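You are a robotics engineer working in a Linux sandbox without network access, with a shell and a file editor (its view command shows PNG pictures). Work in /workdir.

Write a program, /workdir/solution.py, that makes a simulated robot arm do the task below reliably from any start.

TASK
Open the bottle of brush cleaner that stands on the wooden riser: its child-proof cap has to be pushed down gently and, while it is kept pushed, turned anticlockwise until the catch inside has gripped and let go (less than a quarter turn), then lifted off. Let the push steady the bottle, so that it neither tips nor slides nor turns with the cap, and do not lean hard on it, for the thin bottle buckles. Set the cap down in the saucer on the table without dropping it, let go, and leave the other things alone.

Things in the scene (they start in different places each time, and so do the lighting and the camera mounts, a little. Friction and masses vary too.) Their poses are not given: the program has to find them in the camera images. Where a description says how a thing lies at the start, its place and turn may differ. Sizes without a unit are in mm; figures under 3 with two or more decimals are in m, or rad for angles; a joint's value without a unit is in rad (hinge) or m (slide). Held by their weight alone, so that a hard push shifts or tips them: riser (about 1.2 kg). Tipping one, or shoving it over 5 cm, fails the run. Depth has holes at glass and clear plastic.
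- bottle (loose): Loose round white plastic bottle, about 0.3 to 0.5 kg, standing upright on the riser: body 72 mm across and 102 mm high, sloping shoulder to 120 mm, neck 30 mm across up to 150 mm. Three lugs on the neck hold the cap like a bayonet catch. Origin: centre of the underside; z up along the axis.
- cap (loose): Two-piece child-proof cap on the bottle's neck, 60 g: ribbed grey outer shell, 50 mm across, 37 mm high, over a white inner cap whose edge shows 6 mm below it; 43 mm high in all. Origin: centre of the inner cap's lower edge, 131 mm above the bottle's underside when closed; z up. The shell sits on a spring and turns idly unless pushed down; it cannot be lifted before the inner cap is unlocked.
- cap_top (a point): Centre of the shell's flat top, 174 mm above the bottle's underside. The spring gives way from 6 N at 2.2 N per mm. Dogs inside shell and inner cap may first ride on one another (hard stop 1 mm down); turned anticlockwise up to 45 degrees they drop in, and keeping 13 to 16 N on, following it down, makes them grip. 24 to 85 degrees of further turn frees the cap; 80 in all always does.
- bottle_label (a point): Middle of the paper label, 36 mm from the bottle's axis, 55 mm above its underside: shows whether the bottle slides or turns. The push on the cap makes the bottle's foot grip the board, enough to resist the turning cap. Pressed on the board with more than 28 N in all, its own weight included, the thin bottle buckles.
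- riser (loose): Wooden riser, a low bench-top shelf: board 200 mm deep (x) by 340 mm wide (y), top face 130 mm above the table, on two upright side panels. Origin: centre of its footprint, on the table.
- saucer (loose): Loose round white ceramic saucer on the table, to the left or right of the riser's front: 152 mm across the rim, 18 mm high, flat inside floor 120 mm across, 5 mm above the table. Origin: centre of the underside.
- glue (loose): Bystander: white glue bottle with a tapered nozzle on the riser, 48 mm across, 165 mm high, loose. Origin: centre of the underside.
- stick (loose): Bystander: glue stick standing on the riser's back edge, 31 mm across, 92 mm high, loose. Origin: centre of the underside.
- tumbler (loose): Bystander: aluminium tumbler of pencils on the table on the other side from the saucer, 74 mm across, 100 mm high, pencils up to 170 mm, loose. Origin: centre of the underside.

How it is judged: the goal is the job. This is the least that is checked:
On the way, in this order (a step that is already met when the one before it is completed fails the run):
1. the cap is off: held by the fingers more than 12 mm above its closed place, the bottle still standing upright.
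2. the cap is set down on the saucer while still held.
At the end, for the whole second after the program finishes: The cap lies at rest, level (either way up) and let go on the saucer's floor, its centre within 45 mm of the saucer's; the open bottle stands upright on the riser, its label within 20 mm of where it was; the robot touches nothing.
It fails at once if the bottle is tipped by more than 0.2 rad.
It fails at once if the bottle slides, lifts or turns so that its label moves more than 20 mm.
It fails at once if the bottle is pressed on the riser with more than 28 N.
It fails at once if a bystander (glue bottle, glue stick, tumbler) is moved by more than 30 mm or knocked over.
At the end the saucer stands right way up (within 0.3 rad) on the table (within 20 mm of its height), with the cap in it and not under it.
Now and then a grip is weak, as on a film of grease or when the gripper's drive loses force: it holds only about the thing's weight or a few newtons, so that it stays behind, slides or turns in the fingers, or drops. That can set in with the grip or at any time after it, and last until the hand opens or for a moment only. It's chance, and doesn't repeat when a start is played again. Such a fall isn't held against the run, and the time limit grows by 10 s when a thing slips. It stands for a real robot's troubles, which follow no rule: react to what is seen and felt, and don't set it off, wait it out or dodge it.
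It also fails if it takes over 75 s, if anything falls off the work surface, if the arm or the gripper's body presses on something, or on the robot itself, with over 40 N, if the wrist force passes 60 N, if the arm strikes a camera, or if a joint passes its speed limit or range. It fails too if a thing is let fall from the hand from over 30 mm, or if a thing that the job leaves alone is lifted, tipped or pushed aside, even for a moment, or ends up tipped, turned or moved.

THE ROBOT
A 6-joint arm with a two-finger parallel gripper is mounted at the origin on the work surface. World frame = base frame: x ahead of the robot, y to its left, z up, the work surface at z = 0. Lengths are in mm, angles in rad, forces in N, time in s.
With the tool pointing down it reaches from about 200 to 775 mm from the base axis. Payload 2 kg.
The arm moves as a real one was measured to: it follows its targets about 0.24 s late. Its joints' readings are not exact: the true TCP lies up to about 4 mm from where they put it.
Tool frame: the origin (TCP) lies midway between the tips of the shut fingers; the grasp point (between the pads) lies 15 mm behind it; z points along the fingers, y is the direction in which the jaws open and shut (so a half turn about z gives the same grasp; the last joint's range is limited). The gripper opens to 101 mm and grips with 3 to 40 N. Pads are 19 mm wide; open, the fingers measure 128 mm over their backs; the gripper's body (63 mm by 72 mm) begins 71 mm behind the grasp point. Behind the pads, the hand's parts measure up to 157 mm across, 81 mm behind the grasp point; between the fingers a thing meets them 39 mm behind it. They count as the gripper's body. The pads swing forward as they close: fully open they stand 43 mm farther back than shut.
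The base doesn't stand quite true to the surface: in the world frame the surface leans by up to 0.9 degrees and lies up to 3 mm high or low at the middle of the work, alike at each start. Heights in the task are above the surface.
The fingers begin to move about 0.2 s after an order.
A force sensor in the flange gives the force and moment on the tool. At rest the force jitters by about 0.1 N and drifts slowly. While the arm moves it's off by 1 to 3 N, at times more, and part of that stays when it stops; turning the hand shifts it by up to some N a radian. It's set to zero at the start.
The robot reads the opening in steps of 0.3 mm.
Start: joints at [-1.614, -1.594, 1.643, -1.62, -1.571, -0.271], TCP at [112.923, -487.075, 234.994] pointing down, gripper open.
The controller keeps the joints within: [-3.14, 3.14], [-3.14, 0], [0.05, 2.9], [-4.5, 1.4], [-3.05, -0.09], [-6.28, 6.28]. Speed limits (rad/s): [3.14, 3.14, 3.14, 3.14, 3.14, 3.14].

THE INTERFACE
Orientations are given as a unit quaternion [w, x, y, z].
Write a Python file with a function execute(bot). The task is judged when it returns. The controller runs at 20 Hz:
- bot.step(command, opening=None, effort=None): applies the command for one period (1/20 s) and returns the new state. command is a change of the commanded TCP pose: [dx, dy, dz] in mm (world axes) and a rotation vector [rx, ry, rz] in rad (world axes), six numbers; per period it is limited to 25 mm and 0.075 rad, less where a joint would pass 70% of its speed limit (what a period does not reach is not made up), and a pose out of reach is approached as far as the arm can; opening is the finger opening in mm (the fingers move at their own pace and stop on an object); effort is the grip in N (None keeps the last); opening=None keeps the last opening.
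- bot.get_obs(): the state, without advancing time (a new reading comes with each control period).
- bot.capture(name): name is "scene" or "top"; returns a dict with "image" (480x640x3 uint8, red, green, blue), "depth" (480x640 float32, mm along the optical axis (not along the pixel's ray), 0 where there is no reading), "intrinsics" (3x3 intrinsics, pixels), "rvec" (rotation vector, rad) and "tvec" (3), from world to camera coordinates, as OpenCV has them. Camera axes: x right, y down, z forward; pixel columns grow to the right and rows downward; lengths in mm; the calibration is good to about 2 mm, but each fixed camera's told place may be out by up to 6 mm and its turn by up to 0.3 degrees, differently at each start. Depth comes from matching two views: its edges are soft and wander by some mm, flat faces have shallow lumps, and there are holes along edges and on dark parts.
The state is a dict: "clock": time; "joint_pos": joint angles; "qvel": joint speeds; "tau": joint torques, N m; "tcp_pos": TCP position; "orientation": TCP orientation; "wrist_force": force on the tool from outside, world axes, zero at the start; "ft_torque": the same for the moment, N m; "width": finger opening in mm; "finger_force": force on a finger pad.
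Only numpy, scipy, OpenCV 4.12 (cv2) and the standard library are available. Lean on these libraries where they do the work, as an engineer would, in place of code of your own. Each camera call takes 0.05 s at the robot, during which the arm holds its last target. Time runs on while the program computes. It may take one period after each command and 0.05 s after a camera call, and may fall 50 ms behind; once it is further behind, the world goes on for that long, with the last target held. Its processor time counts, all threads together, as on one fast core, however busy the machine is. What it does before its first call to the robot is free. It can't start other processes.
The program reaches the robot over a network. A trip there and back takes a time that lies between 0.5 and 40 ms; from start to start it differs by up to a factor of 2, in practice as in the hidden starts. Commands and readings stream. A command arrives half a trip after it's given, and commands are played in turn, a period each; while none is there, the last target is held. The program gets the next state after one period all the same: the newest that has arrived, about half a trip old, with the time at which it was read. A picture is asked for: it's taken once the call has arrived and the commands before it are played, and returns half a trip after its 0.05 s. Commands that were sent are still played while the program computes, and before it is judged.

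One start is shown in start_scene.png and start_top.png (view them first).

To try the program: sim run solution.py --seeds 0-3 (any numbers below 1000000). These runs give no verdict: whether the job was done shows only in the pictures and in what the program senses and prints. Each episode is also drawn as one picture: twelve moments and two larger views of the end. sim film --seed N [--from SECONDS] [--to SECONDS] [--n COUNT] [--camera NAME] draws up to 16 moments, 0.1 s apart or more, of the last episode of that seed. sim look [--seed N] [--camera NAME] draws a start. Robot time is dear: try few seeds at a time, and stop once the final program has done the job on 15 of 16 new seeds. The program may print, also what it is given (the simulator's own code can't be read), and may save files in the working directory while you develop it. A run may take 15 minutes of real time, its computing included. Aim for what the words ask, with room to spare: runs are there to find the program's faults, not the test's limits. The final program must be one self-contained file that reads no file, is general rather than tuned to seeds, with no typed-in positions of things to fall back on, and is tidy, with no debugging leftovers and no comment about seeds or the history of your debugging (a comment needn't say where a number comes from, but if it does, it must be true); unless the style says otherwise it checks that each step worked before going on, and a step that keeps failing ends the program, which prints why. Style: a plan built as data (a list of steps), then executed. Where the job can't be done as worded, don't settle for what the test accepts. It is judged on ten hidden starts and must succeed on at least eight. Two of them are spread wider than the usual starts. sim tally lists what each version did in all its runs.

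View /workdir/start_scene.png

View /workdir/start_top.png

```bash
cd /workdir; ls -la; sim --help; sim run --help; sim look --help; sim film --help; nproc; python3 -V
```

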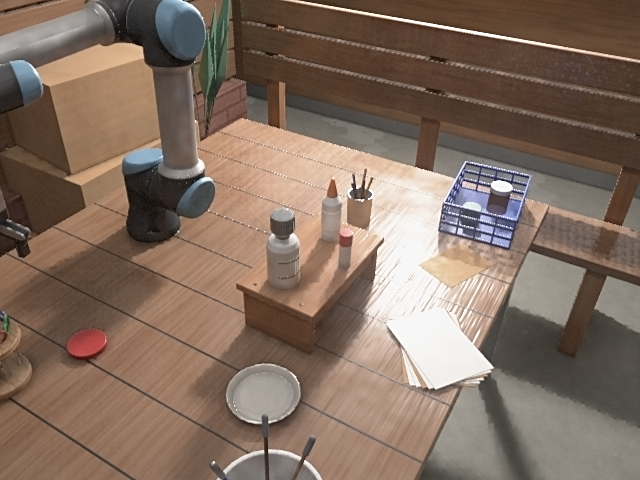

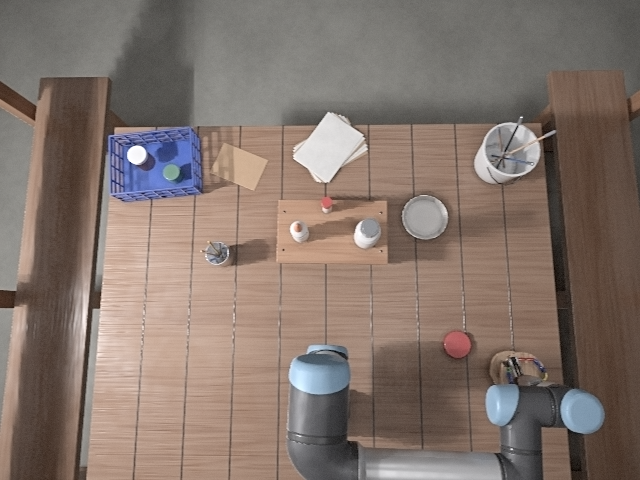

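```text
total 868
drwxr-xr-x  3 agent agent   4096 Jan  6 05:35 .
drwxr-xr-x 23 root  root    4096 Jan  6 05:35 ..
drwxr-xr-x  2 agent agent   4096 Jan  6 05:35 pics
-rw-r--r--  1 agent agent 458545 Jan  1  1970 start_scene.png
-rw-r--r--  1 agent agent 417371 Jan  1  1970 start_top.png
usage: sim [-h] {run,look,film,tally} ...

positional arguments:
  {run,look,film,tally}

options:
  -h, --help            show this help message and exit
usage: sim run [-h] [--seeds SEEDS] [--film] program

positional arguments:
  program

options:
  -h, --help     show this help message and exit
  --seeds SEEDS
  --film
usage: sim look [-h] [--seed SEED] [--camera CAMERA]

options:
  -h, --help       show this help message and exit
  --seed SEED
  --camera CAMERA
usage: sim film [-h] [--seed SEED] [--from START] [--to STOP] [--n N]
                [--camera CAMERA]

options:
  -h, --help       show this help message and exit
  --seed SEED
  --from START
  --to STOP
  --n N
  --camera CAMERA
4
Python 3.13.15
```

```bash
cd /workdir; mkdir -p data; cat > grab.py <<'E'
import numpy as np, pickle, time
def execute(bot):
    o=bot.get_obs()
    c={n:[bot.capture(n) for _ in range(4)] for n in('scene','top')}
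    tag='%d'%(abs(c['top'][0]['tvec'][0])*1000)
    pickle.dump((o,c),open('data/s_%s.pkl'%tag,'wb'))
    print(tag,o)
    for n in c: print({k:v for k,v in c[n][0].items() if k not in('image','depth')})
E
sim run grab.py --seeds 0-7; ls data pics
```

```text
seed 0: ran (1.91 s)
  peaks (forces smoothed over 0.04 s; joint_speed as a share of its limit): {'wrist_N': 0.03, 'joint_speed': 0.0}
  printed:
    20937 {'clock': 0.0, 'joint_pos': array([-1.6143  , -1.5939  ,  1.6434  , -1.6203  , -1.5708  , -0.271308]), 'qvel': array([ 0.00142592, -0.00015079, -0.00049634, -0.00103856, -0.00022342,
           -0.00014582]), 'tau': array([-1.79212723e-01, -2.11050344e+01, -2.25149371e+01, -2.42747013e+00,
           -5.03367385e-03,  1.00298075e-02]), 'tcp_pos': array([ 112.92275848, -487.07473055,  234.99386732]), 'orientation': array([ 2.56523789e-06,  7.82891794e-01, -6.22157889e-01, -4.07151594e-07]), 'wrist_force': array([0., 0., 0.]), 'ft_torque': array([-7.57930361e-05, -1.06643223e-03,  6.45095948e-04]), 'finger_force': 0.0, 'width': 100.79999999999998}
    {'intrinsics': array([[579.83787381,   0.        , 318.64864266],
           [  0.        , 579.83787381, 228.81565834],
           [  0.        ,   0.        ,   1.        ]]), 'rvec': array([ 2.11013547,  0.5809072 , -0.29027093]), 'tvec': array([-451.1511051 ,  -15.93290738, 1710.52421148])}
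    {'intrinsics': array([[455.78403777,   0.        , 322.03878928],
           [  0.        , 455.78403777, 232.50414518],
           [  0.        ,   0.        ,   1.        ]]), 'rvec': array([ 2.13395273, -2.11206962,  0.18458373]), 'tvec': array([ -20.93721729,  563.76733955, 1440.63722991])}
seed 1: ran (2.02 s)
  peaks (forces smoothed over 0.04 s; joint_speed as a share of its limit): {'wrist_N': 0.03, 'joint_speed': 0.0}
  printed:
    33576 {'clock': 0.0, 'joint_pos': array([-1.6143  , -1.5939  ,  1.6434  , -1.6203  , -1.5708  , -0.271296]), 'qvel': array([ 0.00086534,  0.00024438, -0.00037678, -0.00073491,  0.00133651,
            0.00056151]), 'tau': array([ -0.1737472 , -21.13808432, -22.50246291,  -2.42372718,
             0.0228174 ,   0.02341884]), 'tcp_pos': array([ 112.92275848, -487.07473055,  234.99386732]), 'orientation': array([ 2.56524034e-06,  7.82888061e-01, -6.22162586e-01, -4.07136203e-07]), 'wrist_force': array([0., 0., 0.]), 'ft_torque': array([0.01236056, 0.0082399 , 0.00465759]), 'finger_force': 0.0, 'width': 100.79999999999998}
    {'intrinsics': array([[579.83787381,   0.        , 318.64864266],
           [  0.        , 579.83787381, 228.81565834],
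           [  0.        ,   0.        ,   1.        ]]), 'rvec': array([ 2.14626254,  0.54072389, -0.28725992]), 'tvec': array([-475.45432577,  -25.80583338, 1681.79246943])}
    {'intrinsics': array([[455.78403777,   0.        , 322.03878928],
           [  0.        , 455.78403777, 232.50414518],
           [  0.        ,   0.        ,   1.        ]]), 'rvec': array([ 2.14629881, -2.11341399,  0.21307314]), 'tvec': array([ -33.5760378 ,  566.78072715, 1419.88395134])}
seed 2: ran (2.0 s)
  peaks (forces smoothed over 0.04 s; joint_speed as a share of its limit): {'wrist_N': 0.03, 'joint_speed': 0.0}
  printed:
    14564 {'clock': 0.0, 'joint_pos': array([-1.6143  , -1.5939  ,  1.6434  , -1.6203  , -1.5708  , -0.271296]), 'qvel': array([ 0.00076425, -0.00026175,  0.00083096, -0.00040869,  0.00094371,
           -0.00074189]), 'tau': array([-1.79122181e-01, -2.11603009e+01, -2.25159221e+01, -2.42797257e+00,
           -2.74672693e-03, -1.82068055e-02]), 'tcp_pos': array([ 112.92275848, -487.07473055,  234.99386732]), 'orientation': array([ 2.56524034e-06,  7.82888061e-01, -6.22162586e-01, -4.07136203e-07]), 'wrist_force': array([0., 0., 0.]), 'ft_torque': array([-0.00018975,  0.00179572,  0.00135414]), 'finger_force': 0.0, 'width': 100.79999999999998}
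    {'intrinsics': array([[579.83787381,   0.        , 318.64864266],
           [  0.        , 579.83787381, 228.81565834],
           [  0.        ,   0.        ,   1.        ]]), 'rvec': array([ 2.10827759,  0.56082769, -0.26980416]), 'tvec': array([-479.01676075,   10.44901042, 1666.86583712])}
    {'intrinsics': array([[455.78403777,   0.        , 322.03878928],
           [  0.        , 455.78403777, 232.50414518],
           [  0.        ,   0.        ,   1.        ]]), 'rvec': array([ 2.11014918, -2.11155431,  0.15578675]), 'tvec': array([  14.56467269,  558.58122997, 1424.50284382])}
seed 3: ran (1.87 s)
  peaks (forces smoothed over 0.04 s; joint_speed as a share of its limit): {'wrist_N': 0.03, 'joint_speed': 0.0}
  printed:
    28503 {'clock': 0.0, 'joint_pos': array([-1.6143  , -1.5939  ,  1.6434  , -1.6203  , -1.570788, -0.271296]), 'qvel': array([ 0.00063075,  0.00050651,  0.00040417, -0.00024732,  0.00029237,
           -0.00055152]), 'tau': array([-2.00216866e-01, -2.11976269e+01, -2.25216001e+01, -2.39969646e+00,
            9.14664395e-03, -3.66606288e-03]), 'tcp_pos': array([ 112.92675665, -487.07490459,  234.99386733]), 'orientation': array([-9.59916695e-07,  7.82888061e-01, -6.22162586e-01,  4.44809478e-06]), 'wrist_force': array([0., 0., 0.]), 'ft_torque': array([-0.00973078,  0.00152411,  0.00741802]), 'finger_force': 0.0, 'width': 100.79999999999998}
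    {'intrinsics': array([[579.83787381,   0.        , 318.64864266],
           [  0.        , 579.83787381, 228.81565834],
           [  0.        ,   0.        ,   1.        ]]), 'rvec': array([ 2.11491214,  0.56591511, -0.29087628]), 'tvec': array([-4.64355279e+02,  1.64647091e-01,  1.68253568e+03])}
    {'intrinsics': array([[455.78403777,   0.        , 322.03878928],
           [  0.        , 455.78403777, 232.50414518],
           [  0.        ,   0.        ,   1.        ]]), 'rvec': array([ 2.15521373, -2.1250958 ,  0.14452579]), 'tvec': array([ -28.50319677,  540.99963617, 1471.74828794])}
seed 4: ran (1.89 s)
  peaks (forces smoothed over 0.04 s; joint_speed as a share of its limit): {'wrist_N': 0.03, 'joint_speed': 0.0}
  printed:
    8536 {'clock': 0.0, 'joint_pos': array([-1.6143  , -1.5939  ,  1.6434  , -1.6203  , -1.5708  , -0.271296]), 'qvel': array([ 9.31949430e-04,  2.93439864e-04,  8.48802914e-05, -1.06302001e-03,
            7.83621836e-05,  4.70120282e-05]), 'tau': array([-1.83517620e-01, -2.11798563e+01, -2.25217130e+01, -2.41797773e+00,
           -2.52867406e-02, -1.38437518e-02]), 'tcp_pos': array([ 112.92275848, -487.07473055,  234.99386732]), 'orientation': array([ 2.56524034e-06,  7.82888061e-01, -6.22162586e-01, -4.07136203e-07]), 'wrist_force': array([0., 0., 0.]), 'ft_torque': array([ 0.00172617, -0.0032285 ,  0.01510781]), 'finger_force': 0.0, 'width': 100.79999999999998}
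    {'intrinsics': array([[579.83787381,   0.        , 318.64864266],
           [  0.        , 579.83787381, 228.81565834],
           [  0.        ,   0.        ,   1.        ]]), 'rvec': array([ 2.07863214,  0.6184445 , -0.30601567]), 'tvec': array([-428.50850349,    4.21167873, 1709.37127175])}
    {'intrinsics': array([[455.78403777,   0.        , 322.03878928],
           [  0.        , 455.78403777, 232.50414518],
           [  0.        ,   0.        ,   1.        ]]), 'rvec': array([ 2.09179617, -2.15148349,  0.18165853]), 'tvec': array([  -8.53674907,  581.44025214, 1443.28509565])}
seed 5: ran (2.02 s)
  peaks (forces smoothed over 0.04 s; joint_speed as a share of its limit): {'wrist_N': 0.03, 'joint_speed': 0.0}
  printed:
    21664 {'clock': 0.0, 'joint_pos': array([-1.6143  , -1.5939  ,  1.6434  , -1.6203  , -1.5708  , -0.271308]), 'qvel': array([ 1.24082376e-03,  9.57017292e-04, -7.97544264e-05, -1.42470309e-03,
            7.02357138e-04, -1.58564261e-04]), 'tau': array([-1.81024608e-01, -2.12260494e+01, -2.25469575e+01, -2.40636111e+00,
           -3.20512928e-02,  1.16822053e-02]), 'tcp_pos': array([ 112.92275848, -487.07473055,  234.99386732]), 'orientation': array([ 2.56523789e-06,  7.82891794e-01, -6.22157889e-01, -4.07151594e-07]), 'wrist_force': array([0., 0., 0.]), 'ft_torque': array([-0.01453961, -0.00511374, -0.00124043]), 'finger_force': 0.0, 'width': 100.79999999999998}
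    {'intrinsics': array([[579.83787381,   0.        , 318.64864266],
           [  0.        , 579.83787381, 228.81565834],
           [  0.        ,   0.        ,   1.        ]]), 'rvec': array([ 2.10825899,  0.57695961, -0.2979716 ]), 'tvec': array([-466.02256055,   -3.39486279, 1700.3838576 ])}
    {'intrinsics': array([[455.78403777,   0.        , 322.03878928],
           [  0.        , 455.78403777, 232.50414518],
           [  0.        ,   0.        ,   1.        ]]), 'rvec': array([ 2.12197971, -2.1371936 ,  0.1826306 ]), 'tvec': array([ -21.66400893,  558.58079399, 1457.35679493])}
seed 6: ran (1.92 s)
  peaks (forces smoothed over 0.04 s; joint_speed as a share of its limit): {'wrist_N': 0.03, 'joint_speed': 0.0}
  printed:
    36543 {'clock': 0.0, 'joint_pos': array([-1.6143  , -1.5939  ,  1.6434  , -1.6203  , -1.5708  , -0.271296]), 'qvel': array([ 0.00058231,  0.00080039,  0.00037518, -0.00112703,  0.00019281,
            0.00010749]), 'tau': array([-1.91354885e-01, -2.11825164e+01, -2.25175897e+01, -2.39435866e+00,
            2.13741740e-02,  1.12183983e-02]), 'tcp_pos': array([ 112.92275848, -487.07473055,  234.99386732]), 'orientation': array([ 2.56524034e-06,  7.82888061e-01, -6.22162586e-01, -4.07136203e-07]), 'wrist_force': array([0., 0., 0.]), 'ft_torque': array([ 0.00179836, -0.00973014,  0.00670929]), 'finger_force': 0.0, 'width': 100.79999999999998}
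    {'intrinsics': array([[579.83787381,   0.        , 318.64864266],
           [  0.        , 579.83787381, 228.81565834],
           [  0.        ,   0.        ,   1.        ]]), 'rvec': array([ 2.1107598 ,  0.61682126, -0.29183565]), 'tvec': array([-439.94794531,  -25.78064178, 1701.45493159])}
    {'intrinsics': array([[455.78403777,   0.        , 322.03878928],
           [  0.        , 455.78403777, 232.50414518],
           [  0.        ,   0.        ,   1.        ]]), 'rvec': array([ 2.13830019, -2.09859435,  0.2148561 ]), 'tvec': array([ -36.54373735,  579.77022944, 1411.75718191])}
seed 7: ran (1.91 s)
  peaks (forces smoothed over 0.04 s; joint_speed as a share of its limit): {'wrist_N': 0.03, 'joint_speed': 0.0}
  printed:
    11191 {'clock': 0.0, 'joint_pos': array([-1.6143  , -1.5939  ,  1.6434  , -1.620312, -1.5708  , -0.271308]), 'qvel': array([ 0.00069729,  0.0001321 ,  0.00035829, -0.00062817,  0.0011247 ,
           -0.0006144 ]), 'tau': array([-1.84172063e-01, -2.11541002e+01, -2.25380181e+01, -2.37032247e+00,
           -2.20588305e-02, -3.51022481e-02]), 'tcp_pos': array([ 112.92258443, -487.07872871,  234.99506736]), 'orientation': array([ 7.42049003e-06,  7.82891794e-01, -6.22157889e-01,  3.11797630e-06]), 'wrist_force': array([0., 0., 0.]), 'ft_torque': array([ 0.01146624, -0.00399665, -0.01058682]), 'finger_force': 0.0, 'width': 100.79999999999998}
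    {'intrinsics': array([[579.83787381,   0.        , 318.64864266],
           [  0.        , 579.83787381, 228.81565834],
           [  0.        ,   0.        ,   1.        ]]), 'rvec': array([ 2.12559662,  0.51477806, -0.29601968]), 'tvec': array([-4.69970495e+02,  7.56885187e-01,  1.67172105e+03])}
    {'intrinsics': array([[455.78403777,   0.        , 322.03878928],
           [  0.        , 455.78403777, 232.50414518],
           [  0.        ,   0.        ,   1.        ]]), 'rvec': array([ 2.13789195, -2.07920116,  0.18844953]), 'tvec': array([ -11.19171824,  569.83527392, 1424.94598494])}
8 run
data:
s_11191.pkl
s_14564.pkl
s_20937.pkl
s_21664.pkl
s_28503.pkl
s_33576.pkl
s_36543.pkl
s_8536.pkl

pics:
```

```bash
cd /workdir; i=0; for t in 20937 33576 14564 28503 8536 21664 36543 11191; do mv data/s_$t.pkl data/seed$i.pkl; i=$((i+1)); done
python3 -c "import matplotlib; print(matplotlib.__version__)"
cat > v.py <<'E'
import numpy as np,pickle,cv2
def cloud(c):
    K=c['intrinsics'];d=c['depth'];v,u=np.mgrid[:480,:640]
    P=np.dstack([(u-K[0,2])/K[0,0]*d,(v-K[1,2])/K[1,1]*d,d])
    R=cv2.Rodrigues(c['rvec'])[0]
    W=(P-c['tvec'])@R; W[d==0]=np.nan
    return W
def load(i): return pickle.load(open(f'data/seed{i}.pkl','rb'))[1]
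if __name__=='__main__':
    A=[];B=[]
    for i in range(8):
        c=load(i);A.append(c['top'][0]['image'][100:400,90:570]);B.append(c['scene'][0]['image'][120:460,100:580])
    cv2.imwrite('a.png',np.vstack([np.hstack(A[:4]),np.hstack(B[:4]),np.hstack(A[4:]),np.hstack(B[4:])]))
    c=load(0);rows=[]
    for n,sl in(('top',np.s_[170:290,260:460]),('scene',np.s_[170:440,190:420])):
        k=c[n][0];print(-cv2.Rodrigues(k['rvec'])[0].T@k['tvec'], np.std((c[n][0]['depth']-c[n][1]['depth'])[sl][(c[n][0]['depth']*c[n][1]['depth'])[sl]>0]))
        r=[k['image'][sl][...,::-1]]
        for j in (0,1):
            z=cloud(c[n][j])[sl][...,2];m=cv2.applyColorMap(np.clip(np.nan_to_num(z+10)%80*255/80,0,255).astype('u1'),cv2.COLORMAP_JET);m[np.isnan(z)]=0;r.append(m)
        r=np.hstack(r);rows.append(cv2.resize(r,(1800,int(1800*r.shape[0]/r.shape[1])),interpolation=0))
    cv2.imwrite('b.png',np.vstack(rows))
    cv2.imwrite('a.png',cv2.imread('a.png')[...,::-1])
E
python3 v.py
```

View /workdir/a.png

View /workdir/b.png

```text
[ 295.24636879  -28.00568659 1518.4705699 ] 5.5179987
[1098.19855201 -998.96353177  962.14139179] 5.4947014
Traceback (most recent call last):
  File "<string>", line 1, in <module>
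    import matplotlib; print(matplotlib.__version__)
    ^^^^^^^^^^^^^^^^^
ModuleNotFoundError: No module named 'matplotlib'
```

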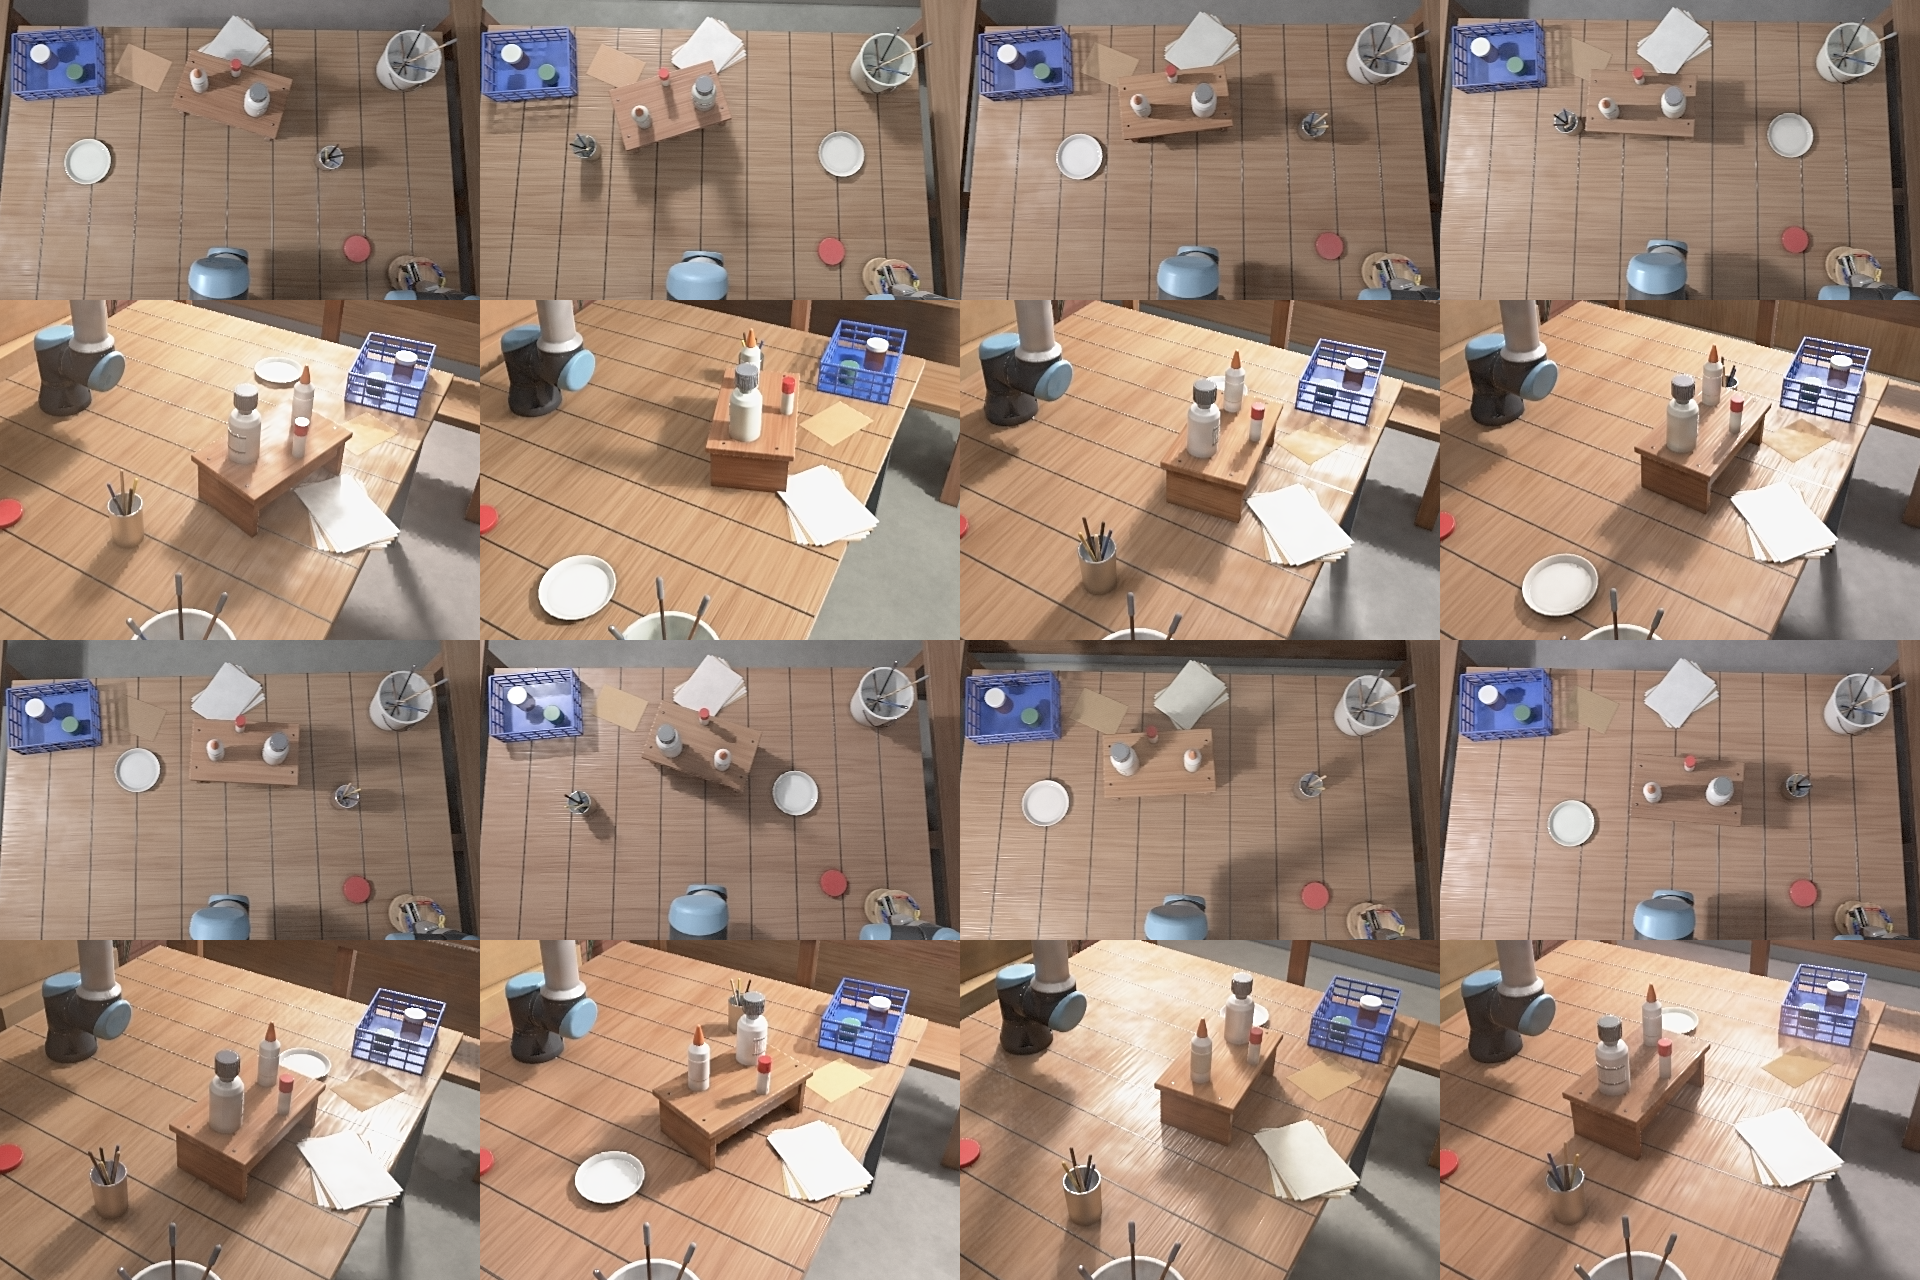

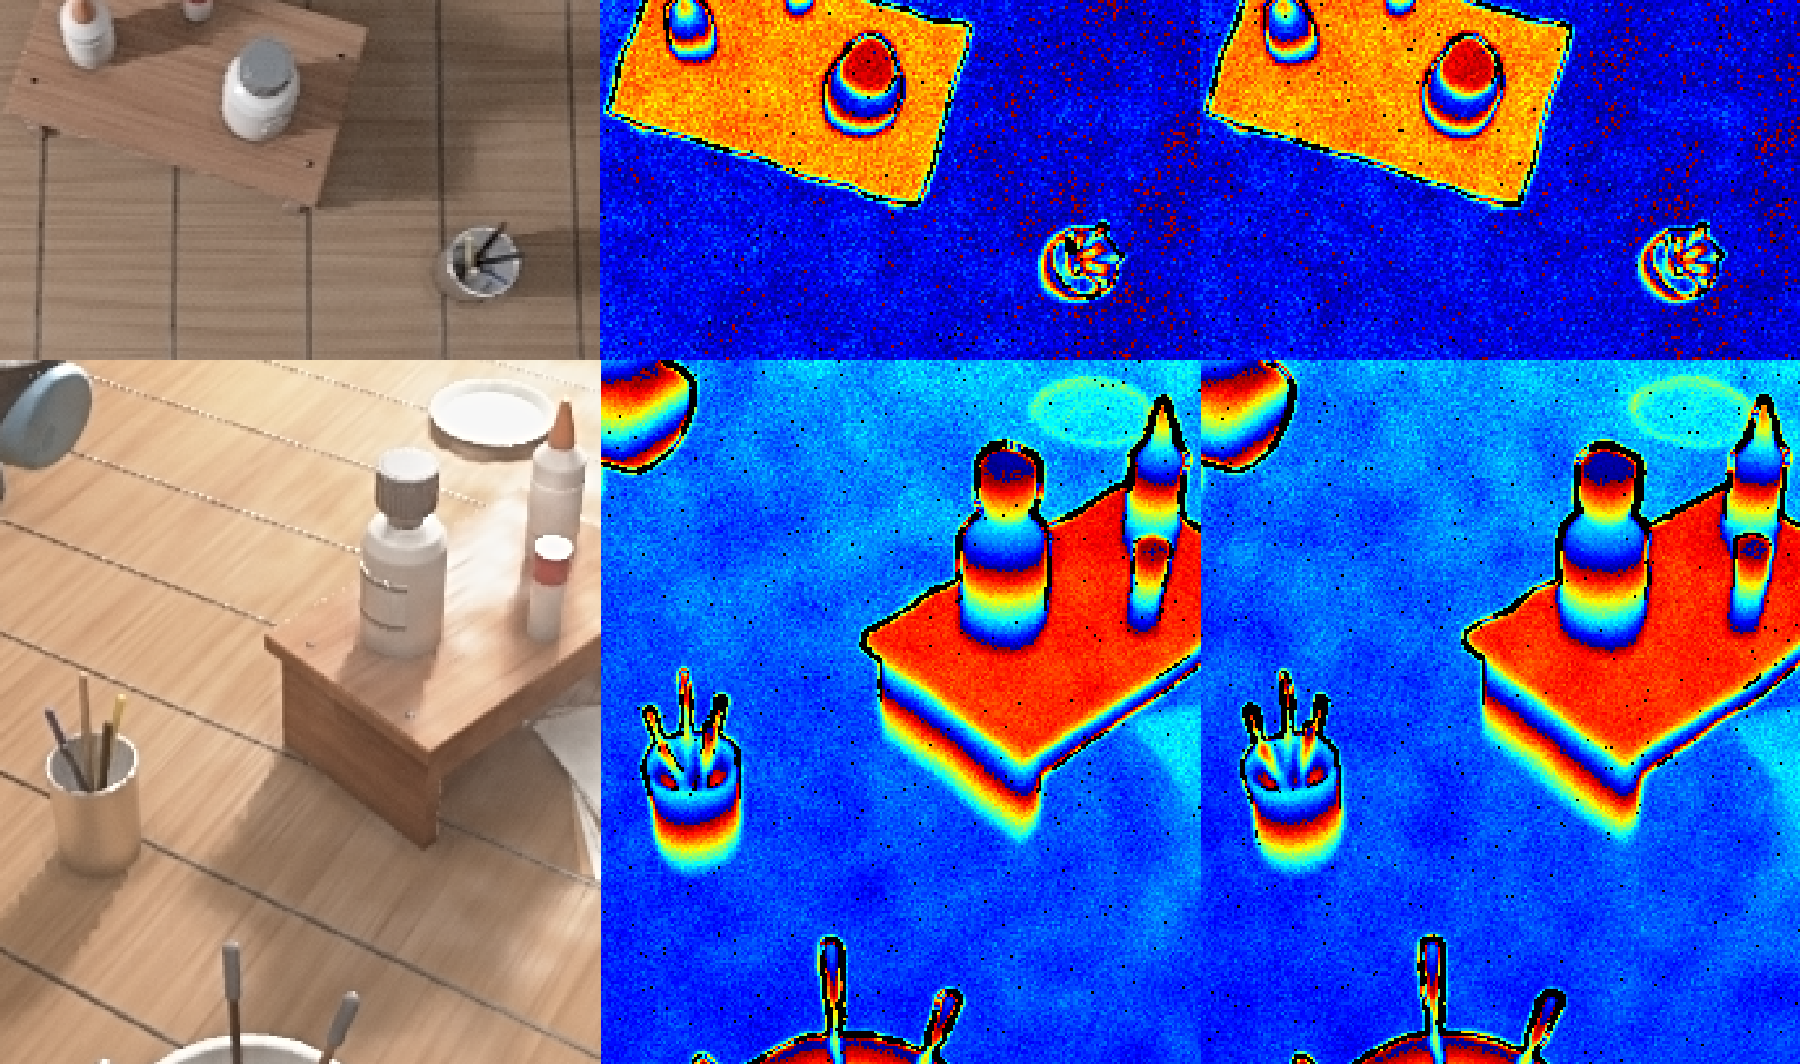

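```bash
cd /workdir; cat > p_head.py <<'E'
"""Open the child-proof bottle on the riser and set its cap down in the saucer.

The cameras place the bottle to about a centimetre; light touches of the closing
fingers then find the cap's axis. Units: mm, rad, N, s.
"""
from collections import deque

import cv2
import numpy as np
from scipy import ndimage, optimize
from scipy.spatial.transform import Rotation

cv2.setNumThreads(1)

# Things.
RISER_TOP = 130.0
BODY_RADIUS = 36.0
NECK_TOP = 150.0
CAP_TOP = 174.0
CAP_RADIUS = 25.0
CAP_HEIGHT = 43.0
SAUCER_RADIUS = 76.0
SAUCER_RIM = 18.0
SAUCER_FLOOR = 5.0

UP = np.array([0.0, 0.0, 1.0])


class StepFailed(Exception):
    """A step's check did not pass; `resume` names the step to go on from."""

    def __init__(self, why, resume=None):
        super().__init__(why)
        self.resume = resume

E
cat > p_vis.py <<'E'

# ---------------------------------------------------------------- seeing

class View:
    """A few averaged frames of one camera, as world points over the table."""

    def __init__(self, bot, name, frames=3, table=None):
        shots = [bot.capture(name) for _ in range(frames)]
        depths = np.array([s["depth"] for s in shots])
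        count = (depths > 0).sum(0)
        depth = depths.sum(0) / np.maximum(count, 1)
        self.image = np.mean([s["image"] for s in shots], 0).astype(np.float32)
        self.intrinsics = shots[0]["intrinsics"]
        self.rotation = cv2.Rodrigues(np.asarray(shots[0]["rvec"], float))[0]
        self.eye = -self.rotation.T @ shots[0]["tvec"]
        v, u = np.indices(depth.shape)
        self.rays = (np.dstack([u, v, np.ones_like(u)]).reshape(-1, 3)
                     @ (np.linalg.inv(self.intrinsics).T @ self.rotation)).reshape(*u.shape, 3)
        self.points = self.eye + self.rays * depth[..., None]
        x, y = self.points[..., 0], self.points[..., 1]
        self.valid = (count > 0) & (x > 0) & (np.abs(np.hypot(x, y) - 520) < 350)
        self.table = self.fit_table() if table is None else table
        self.height = self.points[..., 2] - self.table_z(self.points)

    def fit_table(self):
        near = self.points[self.valid & (np.abs(self.points[..., 2]) < 35)][::15]
        if len(near) < 200:
            raise StepFailed("the table is not in view")
        design = np.c_[near[:, :2], np.ones(len(near))]
        return optimize.least_squares(lambda p: design @ p - near[:, 2], np.zeros(3),
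                                      lambda p: design.copy(), loss="cauchy", f_scale=3.0,
                                      x_scale=[1e-3, 1e-3, 1]).x

    def table_z(self, point):
        return point[..., 0] * self.table[0] + point[..., 1] * self.table[1] + self.table[2]

    def pixels(self, points):
        p = (points - self.eye) @ (self.intrinsics @ self.rotation).T
        return (p[..., :2] / p[..., 2:]).astype(np.float32)

    def blobs(self, mask, least):
        labels, count = ndimage.label(mask & self.valid)
        sizes = np.bincount(labels.ravel())
        return [labels == i for i in range(1, count + 1) if sizes[i] >= least]


def find_riser(top):
    """Corners of the board: the largest level patch at the riser's height."""
    level = ndimage.binary_opening(np.abs(top.height - RISER_TOP) < 10, np.ones((3, 3)))
    patches = top.blobs(level, 2000)
    if not patches:
        raise StepFailed("no riser in view")
    board = top.points[max(patches, key=np.sum)][:, :2]
    return cv2.boxPoints(cv2.minAreaRect(board.astype(np.float32)))


def inside(outline, point):
    """How far a point lies inside an outline (negative: outside)."""
    return cv2.pointPolygonTest(outline, (float(point[0]), float(point[1])), True)


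def find_closed_cap(top, riser):
    """Middle of the cap's top: the widest patch at its height over the riser."""
    patches = [top.points[b][:, :2]
               for b in top.blobs(np.abs(top.height - RISER_TOP - CAP_TOP) < 11, 90)]
    patches = [p for p in patches if inside(riser, p.mean(0)) > 0]
    if not patches:
        raise StepFailed("no capped bottle on the riser")
    return max(patches, key=len).mean(0)


def fit_body(view, guess):
    """Axis of the bottle's body from a side view, or None if too little shows."""
    near = np.linalg.norm(view.points[..., :2] - guess, axis=-1) < BODY_RADIUS + 22
    wall = view.points[view.valid & near & (np.abs(view.height - RISER_TOP - 60) < 35)][:, :2]
    if len(wall) < 250:
        return None
    return optimize.least_squares(lambda c: np.linalg.norm(wall - c, axis=1) - BODY_RADIUS,
                                  guess, loss="cauchy", f_scale=2.0).x


def find_saucer(top):
    """Centre of the low, white disc of the saucer's size with the clearest rim."""
    cell = 3.0
    grid = np.dstack(np.meshgrid(np.arange(50, 900, cell), np.arange(-850, 850, cell), [0.0],
                                 indexing="ij"))
    grid[..., 2] = top.table_z(grid) + SAUCER_RIM
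    pixels = top.pixels(grid)
    white = cv2.remap(top.image.min(2), pixels, None, cv2.INTER_LINEAR)
    low = cv2.remap((top.valid & (np.abs(top.height - 8) < 20)).astype(np.float32),
                    pixels, None, cv2.INTER_NEAREST)
    white = cv2.GaussianBlur(np.log(white + 10), (0, 0), 1.0)
    slope = np.array(np.gradient(white))
    slope /= np.hypot(*slope) + 0.02
    offsets = np.mgrid[-30:31, -30:31] * cell
    radius = np.hypot(*offsets)
    ring = np.exp(-0.5 * ((radius - SAUCER_RADIUS) / 2.5) ** 2)
    inward = -offsets / np.maximum(radius, 1) * ring / ring.sum()
    score = sum(cv2.filter2D(s, -1, k) for s, k in zip(slope, inward))
    floor = (radius < 55) / np.sum(radius < 55)
    score[cv2.filter2D(low, -1, floor) < 0.6] = 0
    best = np.unravel_index(score.argmax(), score.shape)
    if score[best] < 0.35:
        raise StepFailed("no saucer in view")
    print("saucer score", score[best], score[np.linalg.norm(grid-grid[best],axis=2)>40].max())  #DBG
    return grid[best][:2]

E
cat p_head.py p_vis.py > vis.py; cat > t.py <<'E'
from vis import *
from v import load
import time
np.set_printoptions(precision=4,suppress=True)
class B:
    def __init__(s,i): s.c=load(i); s.k=0
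    def capture(s,n): s.k+=1; return s.c[n][s.k%4]
for i in range(8):
    b=B(i);t=time.process_time();T=View(b,'top');S=View(b,'scene')
    r=find_riser(T);c=find_closed_cap(T,r);f=fit_body(S,c);s=find_saucer(T)
    hs=[]
    for V,cc in((T,c),(S,f)):
        m=(np.linalg.norm(V.points[...,:2]-cc,axis=2)<15)&(V.height>290)&V.valid
        hs+= [np.median(V.points[m][:,2]),V.table_z(cc)+304]
    print(i,c.round(1),(f-c).round(1),s,T.table,S.table,np.round(hs,1),round(time.process_time()-t,2))
E
python3 t.py
```

```text
saucer score 0.8173036 0.3873607
0 [633.6 -90.4] [3.8 2. ] [470. 467.] [ 0.0017  0.0076 -1.8273] [0.0019 0.0121 7.3256] [302.7 302.6 312.5 311.5] 0.7
saucer score 0.8464446 0.36739874
1 [654.9   1.5] [ 7.3 -2.5] [ 515. -454.] [ 0.0039  0.0121 -6.2504] [ 0.0059  0.0095 -7.2209] [300.6 300.3 302.6 300.7] 0.57
saucer score 0.83128345 0.38777927
2 [621.5 -27.2] [-2.4  5.9] [488. 389.] [0.0046 0.0093 1.0569] [0.0023 0.012  2.306 ] [307.5 307.6 308.5 307.5] 0.51
saucer score 0.8599536 0.39400625
3 [604.8 -26.2] [3.  5.1] [ 542. -415.] [ 0.0025  0.0036 -1.0265] [ 0.0056  0.0064 -4.9843] [304.5 304.4 303.  302.3] 0.52
saucer score 0.8044245 0.35665843
4 [ 621.6 -159.8] [ 2.1 -0. ] [608. 299.] [  0.0034   0.0092 -12.0147] [0.0003 0.0076 5.955 ] [293.9 292.7 307.4 308.9] 0.49
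saucer score 0.8735342 0.32695144
5 [625.5 100.2] [2.2 4. ] [ 494. -304.] [ 0.0042  0.0079 -3.3894] [ 0.0021  0.006  -1.6322] [303.2 304.  305.5 304.3] 0.47
saucer score 0.83422405 0.36830586
6 [585.  169.4] [0.3 4. ] [479. 452.] [ 0.0063  0.005  -2.4295] [ 0.0061  0.0093 -0.497 ] [307.7 306.1 308.5 308.7] 0.46
saucer score 0.8120848 0.362059
7 [ 489.7 -138.9] [-0.3  7.4] [401. 335.] [ 0.0074  0.0071 -7.7204] [ 0.0009  0.0094 -0.7158] [300.4 298.9 302.2 302.5] 0.47
```

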